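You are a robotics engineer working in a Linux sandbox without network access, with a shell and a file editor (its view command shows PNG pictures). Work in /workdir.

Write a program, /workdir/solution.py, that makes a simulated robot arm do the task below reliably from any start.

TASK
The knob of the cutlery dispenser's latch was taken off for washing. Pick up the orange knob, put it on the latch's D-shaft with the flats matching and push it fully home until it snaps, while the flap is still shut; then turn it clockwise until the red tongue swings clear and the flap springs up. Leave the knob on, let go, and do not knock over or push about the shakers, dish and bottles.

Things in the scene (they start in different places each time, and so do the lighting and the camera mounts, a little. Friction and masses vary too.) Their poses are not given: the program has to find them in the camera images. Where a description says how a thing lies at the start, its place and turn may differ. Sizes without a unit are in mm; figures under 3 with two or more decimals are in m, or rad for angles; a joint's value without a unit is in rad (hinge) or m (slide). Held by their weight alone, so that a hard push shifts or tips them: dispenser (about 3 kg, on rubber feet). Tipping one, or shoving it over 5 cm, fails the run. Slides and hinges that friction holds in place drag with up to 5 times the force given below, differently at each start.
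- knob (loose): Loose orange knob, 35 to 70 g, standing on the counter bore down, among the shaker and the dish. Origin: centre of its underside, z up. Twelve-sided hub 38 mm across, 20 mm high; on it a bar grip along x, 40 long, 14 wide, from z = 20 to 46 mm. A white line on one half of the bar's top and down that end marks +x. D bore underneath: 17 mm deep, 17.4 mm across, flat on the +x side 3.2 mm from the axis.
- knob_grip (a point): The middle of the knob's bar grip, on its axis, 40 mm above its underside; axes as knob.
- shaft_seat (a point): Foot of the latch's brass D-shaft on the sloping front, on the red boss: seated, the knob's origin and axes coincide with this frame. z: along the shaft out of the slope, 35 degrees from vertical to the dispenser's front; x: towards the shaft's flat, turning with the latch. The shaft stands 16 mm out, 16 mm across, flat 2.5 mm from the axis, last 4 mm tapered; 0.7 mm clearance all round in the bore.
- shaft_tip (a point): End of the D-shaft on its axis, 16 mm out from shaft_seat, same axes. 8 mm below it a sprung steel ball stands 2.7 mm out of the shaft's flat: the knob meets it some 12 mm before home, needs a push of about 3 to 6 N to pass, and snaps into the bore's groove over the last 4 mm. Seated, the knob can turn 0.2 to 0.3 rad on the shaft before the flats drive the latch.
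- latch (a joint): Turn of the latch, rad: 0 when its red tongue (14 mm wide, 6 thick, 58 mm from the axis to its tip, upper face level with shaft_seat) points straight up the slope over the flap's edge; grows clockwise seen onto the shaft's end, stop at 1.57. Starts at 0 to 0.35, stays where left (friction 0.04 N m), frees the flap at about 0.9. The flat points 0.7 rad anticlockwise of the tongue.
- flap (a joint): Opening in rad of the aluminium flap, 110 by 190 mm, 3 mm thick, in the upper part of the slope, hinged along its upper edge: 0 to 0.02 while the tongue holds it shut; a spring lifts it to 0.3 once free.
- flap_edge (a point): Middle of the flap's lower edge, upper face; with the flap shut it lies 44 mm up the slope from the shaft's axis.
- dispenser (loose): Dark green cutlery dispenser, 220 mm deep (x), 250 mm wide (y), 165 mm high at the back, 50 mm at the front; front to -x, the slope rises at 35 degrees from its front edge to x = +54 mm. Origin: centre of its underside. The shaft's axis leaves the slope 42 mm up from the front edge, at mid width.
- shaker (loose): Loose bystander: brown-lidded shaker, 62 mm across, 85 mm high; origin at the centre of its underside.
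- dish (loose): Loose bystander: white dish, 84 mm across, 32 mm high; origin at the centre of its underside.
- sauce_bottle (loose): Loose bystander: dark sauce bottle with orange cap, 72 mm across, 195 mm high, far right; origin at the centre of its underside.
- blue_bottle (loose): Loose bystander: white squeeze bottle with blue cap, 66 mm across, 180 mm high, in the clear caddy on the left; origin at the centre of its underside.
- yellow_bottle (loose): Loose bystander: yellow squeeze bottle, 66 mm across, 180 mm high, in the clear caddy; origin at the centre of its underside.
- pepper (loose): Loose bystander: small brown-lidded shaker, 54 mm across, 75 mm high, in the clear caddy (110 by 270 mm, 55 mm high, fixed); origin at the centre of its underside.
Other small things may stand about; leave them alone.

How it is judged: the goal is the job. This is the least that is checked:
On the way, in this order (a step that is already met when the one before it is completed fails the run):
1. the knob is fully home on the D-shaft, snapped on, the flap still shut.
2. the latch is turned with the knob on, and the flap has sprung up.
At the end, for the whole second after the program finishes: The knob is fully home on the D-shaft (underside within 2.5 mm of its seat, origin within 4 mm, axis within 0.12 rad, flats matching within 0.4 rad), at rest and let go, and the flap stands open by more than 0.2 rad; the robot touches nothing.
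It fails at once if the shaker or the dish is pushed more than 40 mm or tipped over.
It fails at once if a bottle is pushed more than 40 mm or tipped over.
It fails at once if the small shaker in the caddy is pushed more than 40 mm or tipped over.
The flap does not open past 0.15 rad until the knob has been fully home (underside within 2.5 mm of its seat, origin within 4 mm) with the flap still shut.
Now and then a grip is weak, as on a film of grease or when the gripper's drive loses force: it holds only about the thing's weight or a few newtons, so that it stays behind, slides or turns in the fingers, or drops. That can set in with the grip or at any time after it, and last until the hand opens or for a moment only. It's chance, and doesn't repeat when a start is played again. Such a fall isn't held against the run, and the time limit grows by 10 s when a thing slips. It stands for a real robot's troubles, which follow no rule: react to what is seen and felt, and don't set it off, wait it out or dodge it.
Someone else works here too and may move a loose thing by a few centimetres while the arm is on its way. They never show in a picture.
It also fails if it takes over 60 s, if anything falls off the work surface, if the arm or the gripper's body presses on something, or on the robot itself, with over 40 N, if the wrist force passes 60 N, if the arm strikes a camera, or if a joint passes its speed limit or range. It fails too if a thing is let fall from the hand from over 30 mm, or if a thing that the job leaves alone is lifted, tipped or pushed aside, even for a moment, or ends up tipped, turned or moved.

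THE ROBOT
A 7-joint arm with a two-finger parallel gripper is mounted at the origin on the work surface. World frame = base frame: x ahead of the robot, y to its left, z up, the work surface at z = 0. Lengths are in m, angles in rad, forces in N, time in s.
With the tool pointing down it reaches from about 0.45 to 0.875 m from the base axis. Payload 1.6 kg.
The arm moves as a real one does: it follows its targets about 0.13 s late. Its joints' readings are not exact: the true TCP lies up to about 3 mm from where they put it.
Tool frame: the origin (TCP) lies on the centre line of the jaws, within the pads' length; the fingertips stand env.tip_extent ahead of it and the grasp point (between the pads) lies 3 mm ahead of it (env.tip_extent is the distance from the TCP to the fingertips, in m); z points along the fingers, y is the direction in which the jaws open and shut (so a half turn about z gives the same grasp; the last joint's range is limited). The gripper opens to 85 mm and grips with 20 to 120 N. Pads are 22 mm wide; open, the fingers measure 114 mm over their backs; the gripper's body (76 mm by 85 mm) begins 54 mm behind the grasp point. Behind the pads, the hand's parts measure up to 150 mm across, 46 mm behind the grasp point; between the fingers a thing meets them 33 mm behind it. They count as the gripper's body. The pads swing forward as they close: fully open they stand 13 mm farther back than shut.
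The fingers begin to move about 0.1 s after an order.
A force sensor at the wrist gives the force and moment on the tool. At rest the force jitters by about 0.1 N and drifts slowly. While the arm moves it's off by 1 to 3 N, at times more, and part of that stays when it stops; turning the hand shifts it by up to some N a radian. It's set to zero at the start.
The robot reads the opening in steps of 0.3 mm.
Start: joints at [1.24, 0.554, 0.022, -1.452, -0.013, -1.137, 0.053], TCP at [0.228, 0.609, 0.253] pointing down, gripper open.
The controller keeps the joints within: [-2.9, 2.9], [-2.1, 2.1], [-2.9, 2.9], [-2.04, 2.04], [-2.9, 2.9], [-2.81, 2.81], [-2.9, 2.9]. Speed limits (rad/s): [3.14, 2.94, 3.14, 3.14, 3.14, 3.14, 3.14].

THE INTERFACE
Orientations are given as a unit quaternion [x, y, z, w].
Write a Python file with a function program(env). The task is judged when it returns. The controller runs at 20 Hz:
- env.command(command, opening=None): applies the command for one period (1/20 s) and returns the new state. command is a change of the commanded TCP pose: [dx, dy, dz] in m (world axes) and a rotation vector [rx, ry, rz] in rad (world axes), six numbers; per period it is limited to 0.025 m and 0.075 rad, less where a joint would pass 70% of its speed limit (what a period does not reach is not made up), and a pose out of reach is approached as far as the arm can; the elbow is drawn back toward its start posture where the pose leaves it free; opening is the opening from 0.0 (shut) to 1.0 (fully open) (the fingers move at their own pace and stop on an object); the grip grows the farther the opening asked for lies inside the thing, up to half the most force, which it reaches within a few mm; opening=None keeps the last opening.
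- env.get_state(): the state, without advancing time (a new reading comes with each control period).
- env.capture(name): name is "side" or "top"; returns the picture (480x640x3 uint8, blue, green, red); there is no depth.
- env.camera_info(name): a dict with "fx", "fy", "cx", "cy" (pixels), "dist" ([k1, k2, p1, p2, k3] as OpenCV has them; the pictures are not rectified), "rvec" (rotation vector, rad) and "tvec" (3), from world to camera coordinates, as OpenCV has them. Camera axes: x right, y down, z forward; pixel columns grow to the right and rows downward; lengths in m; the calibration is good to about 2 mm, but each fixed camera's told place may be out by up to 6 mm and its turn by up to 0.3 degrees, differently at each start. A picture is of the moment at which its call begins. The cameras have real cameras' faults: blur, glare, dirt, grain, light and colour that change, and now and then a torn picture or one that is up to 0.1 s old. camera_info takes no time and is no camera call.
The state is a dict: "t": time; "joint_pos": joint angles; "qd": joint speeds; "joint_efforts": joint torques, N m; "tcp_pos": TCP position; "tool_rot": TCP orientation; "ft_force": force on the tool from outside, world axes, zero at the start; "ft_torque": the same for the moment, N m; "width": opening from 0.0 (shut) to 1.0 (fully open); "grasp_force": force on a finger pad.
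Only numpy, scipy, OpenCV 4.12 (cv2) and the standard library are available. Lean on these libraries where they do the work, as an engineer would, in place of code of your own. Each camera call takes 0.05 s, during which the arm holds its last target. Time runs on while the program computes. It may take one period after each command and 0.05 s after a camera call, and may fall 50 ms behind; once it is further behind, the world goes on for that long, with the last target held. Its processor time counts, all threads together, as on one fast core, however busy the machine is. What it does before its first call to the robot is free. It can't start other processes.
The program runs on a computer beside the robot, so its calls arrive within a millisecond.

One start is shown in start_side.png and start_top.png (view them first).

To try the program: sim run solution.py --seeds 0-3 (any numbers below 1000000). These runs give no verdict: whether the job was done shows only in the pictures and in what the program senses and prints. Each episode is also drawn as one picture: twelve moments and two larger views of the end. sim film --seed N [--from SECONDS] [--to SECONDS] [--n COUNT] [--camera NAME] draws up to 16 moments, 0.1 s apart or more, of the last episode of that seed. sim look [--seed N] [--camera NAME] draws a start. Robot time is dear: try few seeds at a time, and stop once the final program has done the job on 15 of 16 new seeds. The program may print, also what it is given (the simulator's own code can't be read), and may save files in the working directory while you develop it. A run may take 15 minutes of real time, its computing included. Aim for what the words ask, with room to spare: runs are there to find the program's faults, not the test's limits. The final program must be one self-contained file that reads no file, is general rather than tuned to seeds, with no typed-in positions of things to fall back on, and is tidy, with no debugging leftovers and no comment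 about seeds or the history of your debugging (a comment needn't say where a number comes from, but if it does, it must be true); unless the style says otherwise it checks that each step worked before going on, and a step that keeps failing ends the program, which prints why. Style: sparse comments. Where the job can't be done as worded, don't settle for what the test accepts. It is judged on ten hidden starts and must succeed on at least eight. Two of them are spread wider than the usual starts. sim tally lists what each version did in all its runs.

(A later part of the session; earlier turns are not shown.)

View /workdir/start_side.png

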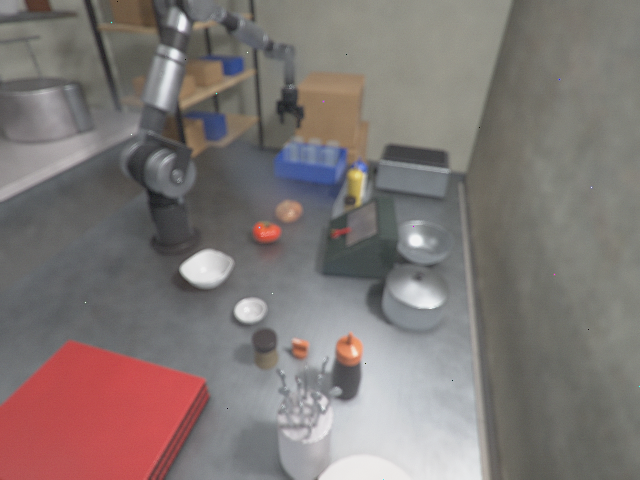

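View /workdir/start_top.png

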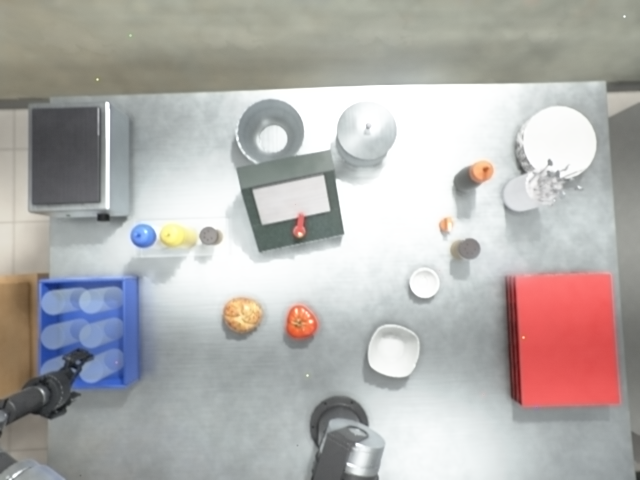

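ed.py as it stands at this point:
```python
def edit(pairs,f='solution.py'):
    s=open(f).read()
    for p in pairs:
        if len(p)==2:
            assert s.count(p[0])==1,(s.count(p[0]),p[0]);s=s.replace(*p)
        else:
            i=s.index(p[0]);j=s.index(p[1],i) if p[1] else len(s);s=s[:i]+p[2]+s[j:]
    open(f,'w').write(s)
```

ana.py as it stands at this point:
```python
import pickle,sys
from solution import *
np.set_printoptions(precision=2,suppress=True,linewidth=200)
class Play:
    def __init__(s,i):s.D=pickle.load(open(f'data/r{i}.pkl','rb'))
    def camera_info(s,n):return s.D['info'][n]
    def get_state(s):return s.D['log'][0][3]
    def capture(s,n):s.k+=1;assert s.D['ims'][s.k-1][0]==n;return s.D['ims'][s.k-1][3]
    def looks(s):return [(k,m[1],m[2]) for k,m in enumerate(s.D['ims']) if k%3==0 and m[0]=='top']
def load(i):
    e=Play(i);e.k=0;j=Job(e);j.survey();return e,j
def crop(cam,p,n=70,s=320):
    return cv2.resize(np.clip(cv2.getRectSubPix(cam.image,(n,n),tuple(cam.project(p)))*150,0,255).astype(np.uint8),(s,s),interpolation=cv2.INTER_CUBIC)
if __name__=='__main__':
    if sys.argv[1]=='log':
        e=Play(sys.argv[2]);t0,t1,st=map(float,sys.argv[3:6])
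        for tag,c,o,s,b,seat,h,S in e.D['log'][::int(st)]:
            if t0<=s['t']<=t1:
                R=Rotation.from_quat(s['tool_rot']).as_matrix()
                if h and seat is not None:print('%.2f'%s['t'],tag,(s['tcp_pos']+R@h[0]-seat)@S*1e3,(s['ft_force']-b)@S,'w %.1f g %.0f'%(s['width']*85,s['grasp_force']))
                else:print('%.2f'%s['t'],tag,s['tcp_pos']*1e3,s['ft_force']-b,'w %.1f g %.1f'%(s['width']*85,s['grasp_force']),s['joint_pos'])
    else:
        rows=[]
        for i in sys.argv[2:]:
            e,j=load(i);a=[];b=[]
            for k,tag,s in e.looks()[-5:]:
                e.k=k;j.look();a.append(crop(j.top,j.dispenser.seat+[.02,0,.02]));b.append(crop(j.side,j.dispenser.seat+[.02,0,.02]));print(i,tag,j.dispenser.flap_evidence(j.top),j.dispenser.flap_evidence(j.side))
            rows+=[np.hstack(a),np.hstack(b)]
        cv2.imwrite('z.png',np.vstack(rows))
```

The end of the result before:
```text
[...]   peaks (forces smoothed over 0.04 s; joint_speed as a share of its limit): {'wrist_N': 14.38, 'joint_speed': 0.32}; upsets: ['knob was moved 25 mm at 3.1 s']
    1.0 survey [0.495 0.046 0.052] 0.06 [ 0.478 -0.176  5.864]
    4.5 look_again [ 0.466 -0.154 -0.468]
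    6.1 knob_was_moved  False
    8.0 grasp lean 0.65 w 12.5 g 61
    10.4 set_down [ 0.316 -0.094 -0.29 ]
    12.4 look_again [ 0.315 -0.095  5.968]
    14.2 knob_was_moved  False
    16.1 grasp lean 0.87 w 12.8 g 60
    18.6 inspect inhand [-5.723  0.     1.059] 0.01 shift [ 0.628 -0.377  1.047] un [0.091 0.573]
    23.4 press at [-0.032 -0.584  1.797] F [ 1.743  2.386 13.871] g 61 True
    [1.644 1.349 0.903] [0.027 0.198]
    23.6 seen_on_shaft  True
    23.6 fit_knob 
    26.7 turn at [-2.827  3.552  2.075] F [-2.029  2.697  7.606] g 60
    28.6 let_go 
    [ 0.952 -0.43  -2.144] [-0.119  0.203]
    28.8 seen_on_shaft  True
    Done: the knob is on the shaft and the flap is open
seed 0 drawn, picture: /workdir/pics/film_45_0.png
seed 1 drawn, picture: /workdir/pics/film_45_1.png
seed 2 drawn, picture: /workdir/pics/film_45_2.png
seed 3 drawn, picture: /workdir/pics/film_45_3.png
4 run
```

```bash
cd /workdir; python3 - <<'E'
from ed import edit
edit([("        rows=[]",None,'''        rows=[]
        for i in sys.argv[2:]:
            e,j=load(i);I=e.D['ims'];a=[]
            for k in [k for k in range(0,len(I),3)][-5:]:
                c=getattr(j,I[k][0]);e.k=k;c.look();a.append(crop(c,j.dispenser.seat+[0,.02,.03],60,384))
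            rows.append(np.hstack(a))
        cv2.imwrite('z.png',np.vstack(rows))
''')],'ana.py')
E
python3 ana.py im 0 1 2 3; python3 ana.py log 0 18.1 19.5 1;python3 ana.py log 1 23 28 2
```

View /workdir/z.png

```text
18.11 grasp [ 541.55 -143.49   45.91] [0.12 0.12 0.25] w 42.0 g 0.0 [-0.14  1.11  0.03 -1.21 -0.18 -1.68 -0.14]
18.16 grasp [ 541.6  -143.51   45.89] [ 0.17 -0.02  0.42] w 42.0 g 0.0 [-0.14  1.11  0.03 -1.21 -0.18 -1.68 -0.14]
18.21 grasp [ 541.63 -143.52   45.88] [-0.23  0.05  0.12] w 36.0 g 0.0 [-0.14  1.11  0.03 -1.21 -0.18 -1.68 -0.14]
18.26 grasp [ 541.65 -143.52   45.86] [ 0.1  -0.08  0.37] w 28.9 g 0.0 [-0.14  1.11  0.03 -1.21 -0.18 -1.68 -0.14]
18.31 grasp [ 541.66 -143.54   45.86] [ 0.11 -0.29  0.57] w 21.3 g 0.1 [-0.14  1.11  0.03 -1.21 -0.18 -1.68 -0.14]
18.36 grasp [ 541.65 -143.56   45.86] [0.82 0.28 1.13] w 13.9 g 2.7 [-0.14  1.11  0.03 -1.21 -0.18 -1.68 -0.14]
18.41 grasp [ 541.63 -143.63   46.  ] [-0.1   0.2   4.28] w 12.8 g 60.7 [-0.14  1.11  0.03 -1.21 -0.18 -1.68 -0.14]
18.46 grasp [ 541.64 -143.63   46.  ] [-0.23  0.2   3.65] w 12.8 g 60.7 [-0.14  1.11  0.03 -1.21 -0.18 -1.68 -0.14]
18.51 inspect [ 541.63 -143.63   46.  ] [-0.12  0.41  4.05] w 12.8 g 60.7 [-0.14  1.11  0.03 -1.21 -0.18 -1.68 -0.14]
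18.56 inspect [ 541.68 -143.65   46.08] [-1.1  -0.38  1.7 ] w 12.8 g 60.4 [-0.14  1.11  0.03 -1.21 -0.18 -1.68 -0.14]
18.61 inspect [ 541.92 -143.65   47.13] [-0.31  0.62 -1.57] w 12.8 g 60.3 [-0.14  1.1   0.03 -1.21 -0.18 -1.69 -0.14]
18.66 inspect [ 541.84 -143.67   50.68] [ 0.45 -0.03 -2.22] w 13.6 g 11.7 [-0.14  1.1   0.03 -1.21 -0.18 -1.69 -0.14]
18.71 inspect [ 541.63 -143.65   56.83] [ 0.36  0.59 -0.81] w 13.9 g 2.1 [-0.14  1.09  0.03 -1.22 -0.18 -1.7  -0.15]
18.76 inspect [ 541.58 -143.67   65.6 ] [ 0.13 -0.1   0.42] w 13.9 g 0.9 [-0.14  1.08  0.03 -1.22 -0.18 -1.71 -0.15]
18.81 inspect [ 541.71 -143.52   76.56] [1.11 2.08 0.16] w 10.9 g 0.0 [-0.14  1.06  0.03 -1.22 -0.18 -1.72 -0.15]
18.86 inspect [ 542.11 -141.77   88.77] [ 0.07  1.51 -0.71] w 2.7 g 0.0 [-0.14  1.05  0.03 -1.22 -0.18 -1.73 -0.16]
18.91 inspect [ 542.88 -137.83  101.06] [ 0.76 -1.07  0.35] w 0.0 g 0.0 [-0.13  1.03  0.03 -1.23 -0.19 -1.74 -0.16]
18.96 inspect [ 543.87 -131.7   112.49] [ 0.19 -0.08  0.88] w 0.0 g 0.0 [-0.11  1.01  0.03 -1.23 -0.19 -1.75 -0.17]
19.01 inspect [ 545.06 -122.29  122.05] [-0.57 -3.28 -0.43] w 0.0 g 0.0 [-0.09  0.99  0.03 -1.24 -0.2  -1.76 -0.17]
19.06 inspect [ 546.23 -109.47  129.45] [-0.64 -2.12  1.23] w 0.0 g 0.0 [-0.07  0.98  0.03 -1.25 -0.21 -1.76 -0.18]
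19.11 inspect [546.97 -93.55 134.86] [-1.6  -2.52  0.87] w 0.0 g 0.0 [-0.04  0.96  0.04 -1.27 -0.22 -1.75 -0.19]
19.16 inspect [547.54 -75.12 138.12] [-2.56 -1.12  1.93] w 0.0 g 0.0 [-0.01  0.95  0.05 -1.28 -0.24 -1.75 -0.19]
19.21 inspect [547.43 -55.23 140.34] [-1.71  0.42  2.54] w 0.0 g 0.0 [ 0.03  0.94  0.06 -1.3  -0.25 -1.74 -0.2 ]
19.26 inspect [546.56 -34.91 142.14] [-3.71  0.4  -0.39] w 0.0 g 0.0 [ 0.07  0.93  0.07 -1.32 -0.27 -1.73 -0.21]
19.31 inspect [544.99 -14.67 143.83] [-2.64 -0.03 -0.01] w 0.0 g 0.0 [ 0.11  0.92  0.07 -1.34 -0.29 -1.72 -0.21]
19.36 inspect [542.7    5.28 145.54] [-0.84 -0.41 -3.48] w 0.0 g 0.0 [ 0.15  0.91  0.08 -1.36 -0.3  -1.71 -0.22]
19.41 inspect [539.73  24.95 147.27] [-1.13  0.41 -2.2 ] w 0.0 g 0.0 [ 0.19  0.9   0.09 -1.37 -0.32 -1.7  -0.23]
19.46 inspect [536.06  44.34 149.02] [-2.44  1.79 -0.65] w 0.0 g 0.0 [ 0.23  0.89  0.1  -1.39 -0.33 -1.7  -0.23]
23.02 fit_knob [ 0.82  0.51 24.08] [ 2.49 -0.6  -1.82] w 12.8 g 59
23.12 fit_knob [-0.07  0.31 21.78] [ 1.87 -0.87 -2.16] w 12.8 g 59
23.22 fit_knob [-0.08  0.33 21.08] [ 2.73 -1.35 -2.02] w 12.8 g 59
23.32 fit_knob [ 0.31  0.33 21.15] [ 2.37 -1.14 -1.5 ] w 12.8 g 59
23.42 fit_knob [ 0.55  0.37 21.25] [ 2.58 -1.07 -1.57] w 12.8 g 59
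23.52 press [ 0.61  0.38 21.17] [ 0.12 -0.06 -0.35] w 12.8 g 59
23.62 press [ 0.63  0.39 20.65] [ 0.12 -0.02  0.04] w 12.8 g 59
23.72 press [ 0.54  0.39 19.91] [-0.38 -0.11 -0.14] w 12.8 g 59
23.82 press [ 0.47  0.38 19.18] [-0.05 -0.35  0.05] w 12.8 g 59
23.92 press [ 0.48  0.37 18.48] [-0.25 -0.22 -0.07] w 12.8 g 59
24.02 press [ 0.5   0.37 17.79] [-0.08  0.56 -0.46] w 12.8 g 59
24.12 press [ 0.51  0.38 17.09] [-0.26 -0.01 -0.29] w 12.8 g 59
24.22 press [ 0.52  0.38 16.37] [-0.12  0.54  0.19] w 12.8 g 59
24.32 press [ 0.51  0.38 15.67] [-0.17 -0.45  0.  ] w 12.8 g 59
24.42 press [ 0.51  0.38 14.97] [-0.2   0.27 -0.16] w 12.8 g 59
24.52 press [ 0.52  0.38 14.27] [-0.02  0.4  -0.65] w 12.8 g 59
24.62 press [ 0.52  0.38 13.57] [-0.26  0.24 -0.4 ] w 12.8 g 59
24.72 press [ 0.52  0.38 12.85] [ 0.05  0.58 -0.23] w 12.8 g 59
24.82 press [ 0.52  0.38 12.14] [-0.13  0.3  -0.15] w 12.8 g 59
24.92 press [ 0.52  0.38 11.42] [-0.1   0.28 -0.14] w 12.8 g 59
25.02 press [ 0.52  0.38 10.72] [ 0.05 -0.25 -0.2 ] w 12.8 g 59
25.12 press [ 0.52  0.38 10.01] [ 0.31 -0.07 -0.07] w 12.8 g 59
25.22 press [0.52 0.38 9.29] [ 0.26  0.38 -0.1 ] w 12.8 g 59
25.32 press [0.51 0.38 8.59] [0.39 0.2  0.04] w 12.8 g 59
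25.42 press [0.34 0.37 7.98] [-0.65  0.69  0.84] w 12.8 g 59
25.52 press [0.18 0.44 7.3 ] [-1.46  0.87 -0.1 ] w 12.8 g 59
25.62 press [0.14 0.5  6.61] [-1.16  1.08  0.42] w 12.8 g 59
25.72 press [0.14 0.51 5.99] [-1.19  1.41  1.4 ] w 12.8 g 59
25.82 press [0.17 0.54 5.39] [-1.23  2.22  2.87] w 12.8 g 59
25.92 press [0.2  0.61 4.77] [-1.01  2.44  3.28] w 12.8 g 60
26.02 press [0.21 0.69 4.17] [-1.19  2.51  3.71] w 12.8 g 60
26.12 press [0.22 0.74 3.58] [-1.49  2.23  3.65] w 12.8 g 60
26.22 press [0.22 0.78 3.02] [-1.35  2.63  3.68] w 12.8 g 60
26.32 press [0.21 0.81 2.47] [-1.19  2.42  3.43] w 12.8 g 60
26.42 press [0.21 0.83 1.93] [-1.82  2.29  3.45] w 12.8 g 60
26.52 press [0.2  0.85 1.39] [-1.26  2.16  3.05] w 12.8 g 60
26.62 press [0.19 0.88 0.84] [-1.47  1.96  2.76] w 12.8 g 60
26.72 press [0.18 0.92 0.26] [-1.59  1.69  2.51] w 12.8 g 59
26.82 press [ 0.17  0.96 -0.34] [-1.55  0.84  2.1 ] w 12.8 g 59
26.92 press [ 0.15  1.01 -0.94] [-1.39  1.01  1.55] w 12.8 g 59
27.02 press [ 0.13  1.03 -1.56] [-1.38  0.73  0.72] w 12.8 g 59
27.12 press [ 0.11  1.04 -2.18] [-1.32  0.16  0.56] w 12.8 g 59
27.22 press [ 0.08  1.04 -2.8 ] [-1.2  -0.24  0.16] w 12.8 g 59
27.32 press [ 0.06  1.05 -3.44] [-1.11 -0.2   0.26] w 12.8 g 59
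27.42 press [ 0.05  1.08 -4.11] [-1.08 -0.04  0.15] w 12.8 g 59
27.52 press [-0.11  0.96 -4.33] [0.91 2.1  9.89] w 12.8 g 60
27.62 press [-0.14  0.93 -4.37] [ 1.5   2.77 12.45] w 12.8 g 61
27.72 press [-0.15  0.92 -4.38] [ 1.37  2.98 13.49] w 12.8 g 61
27.97 turn [-0.15  0.93 -4.37] [ 1.31  2.51 13.58] w 12.8 g 61
```

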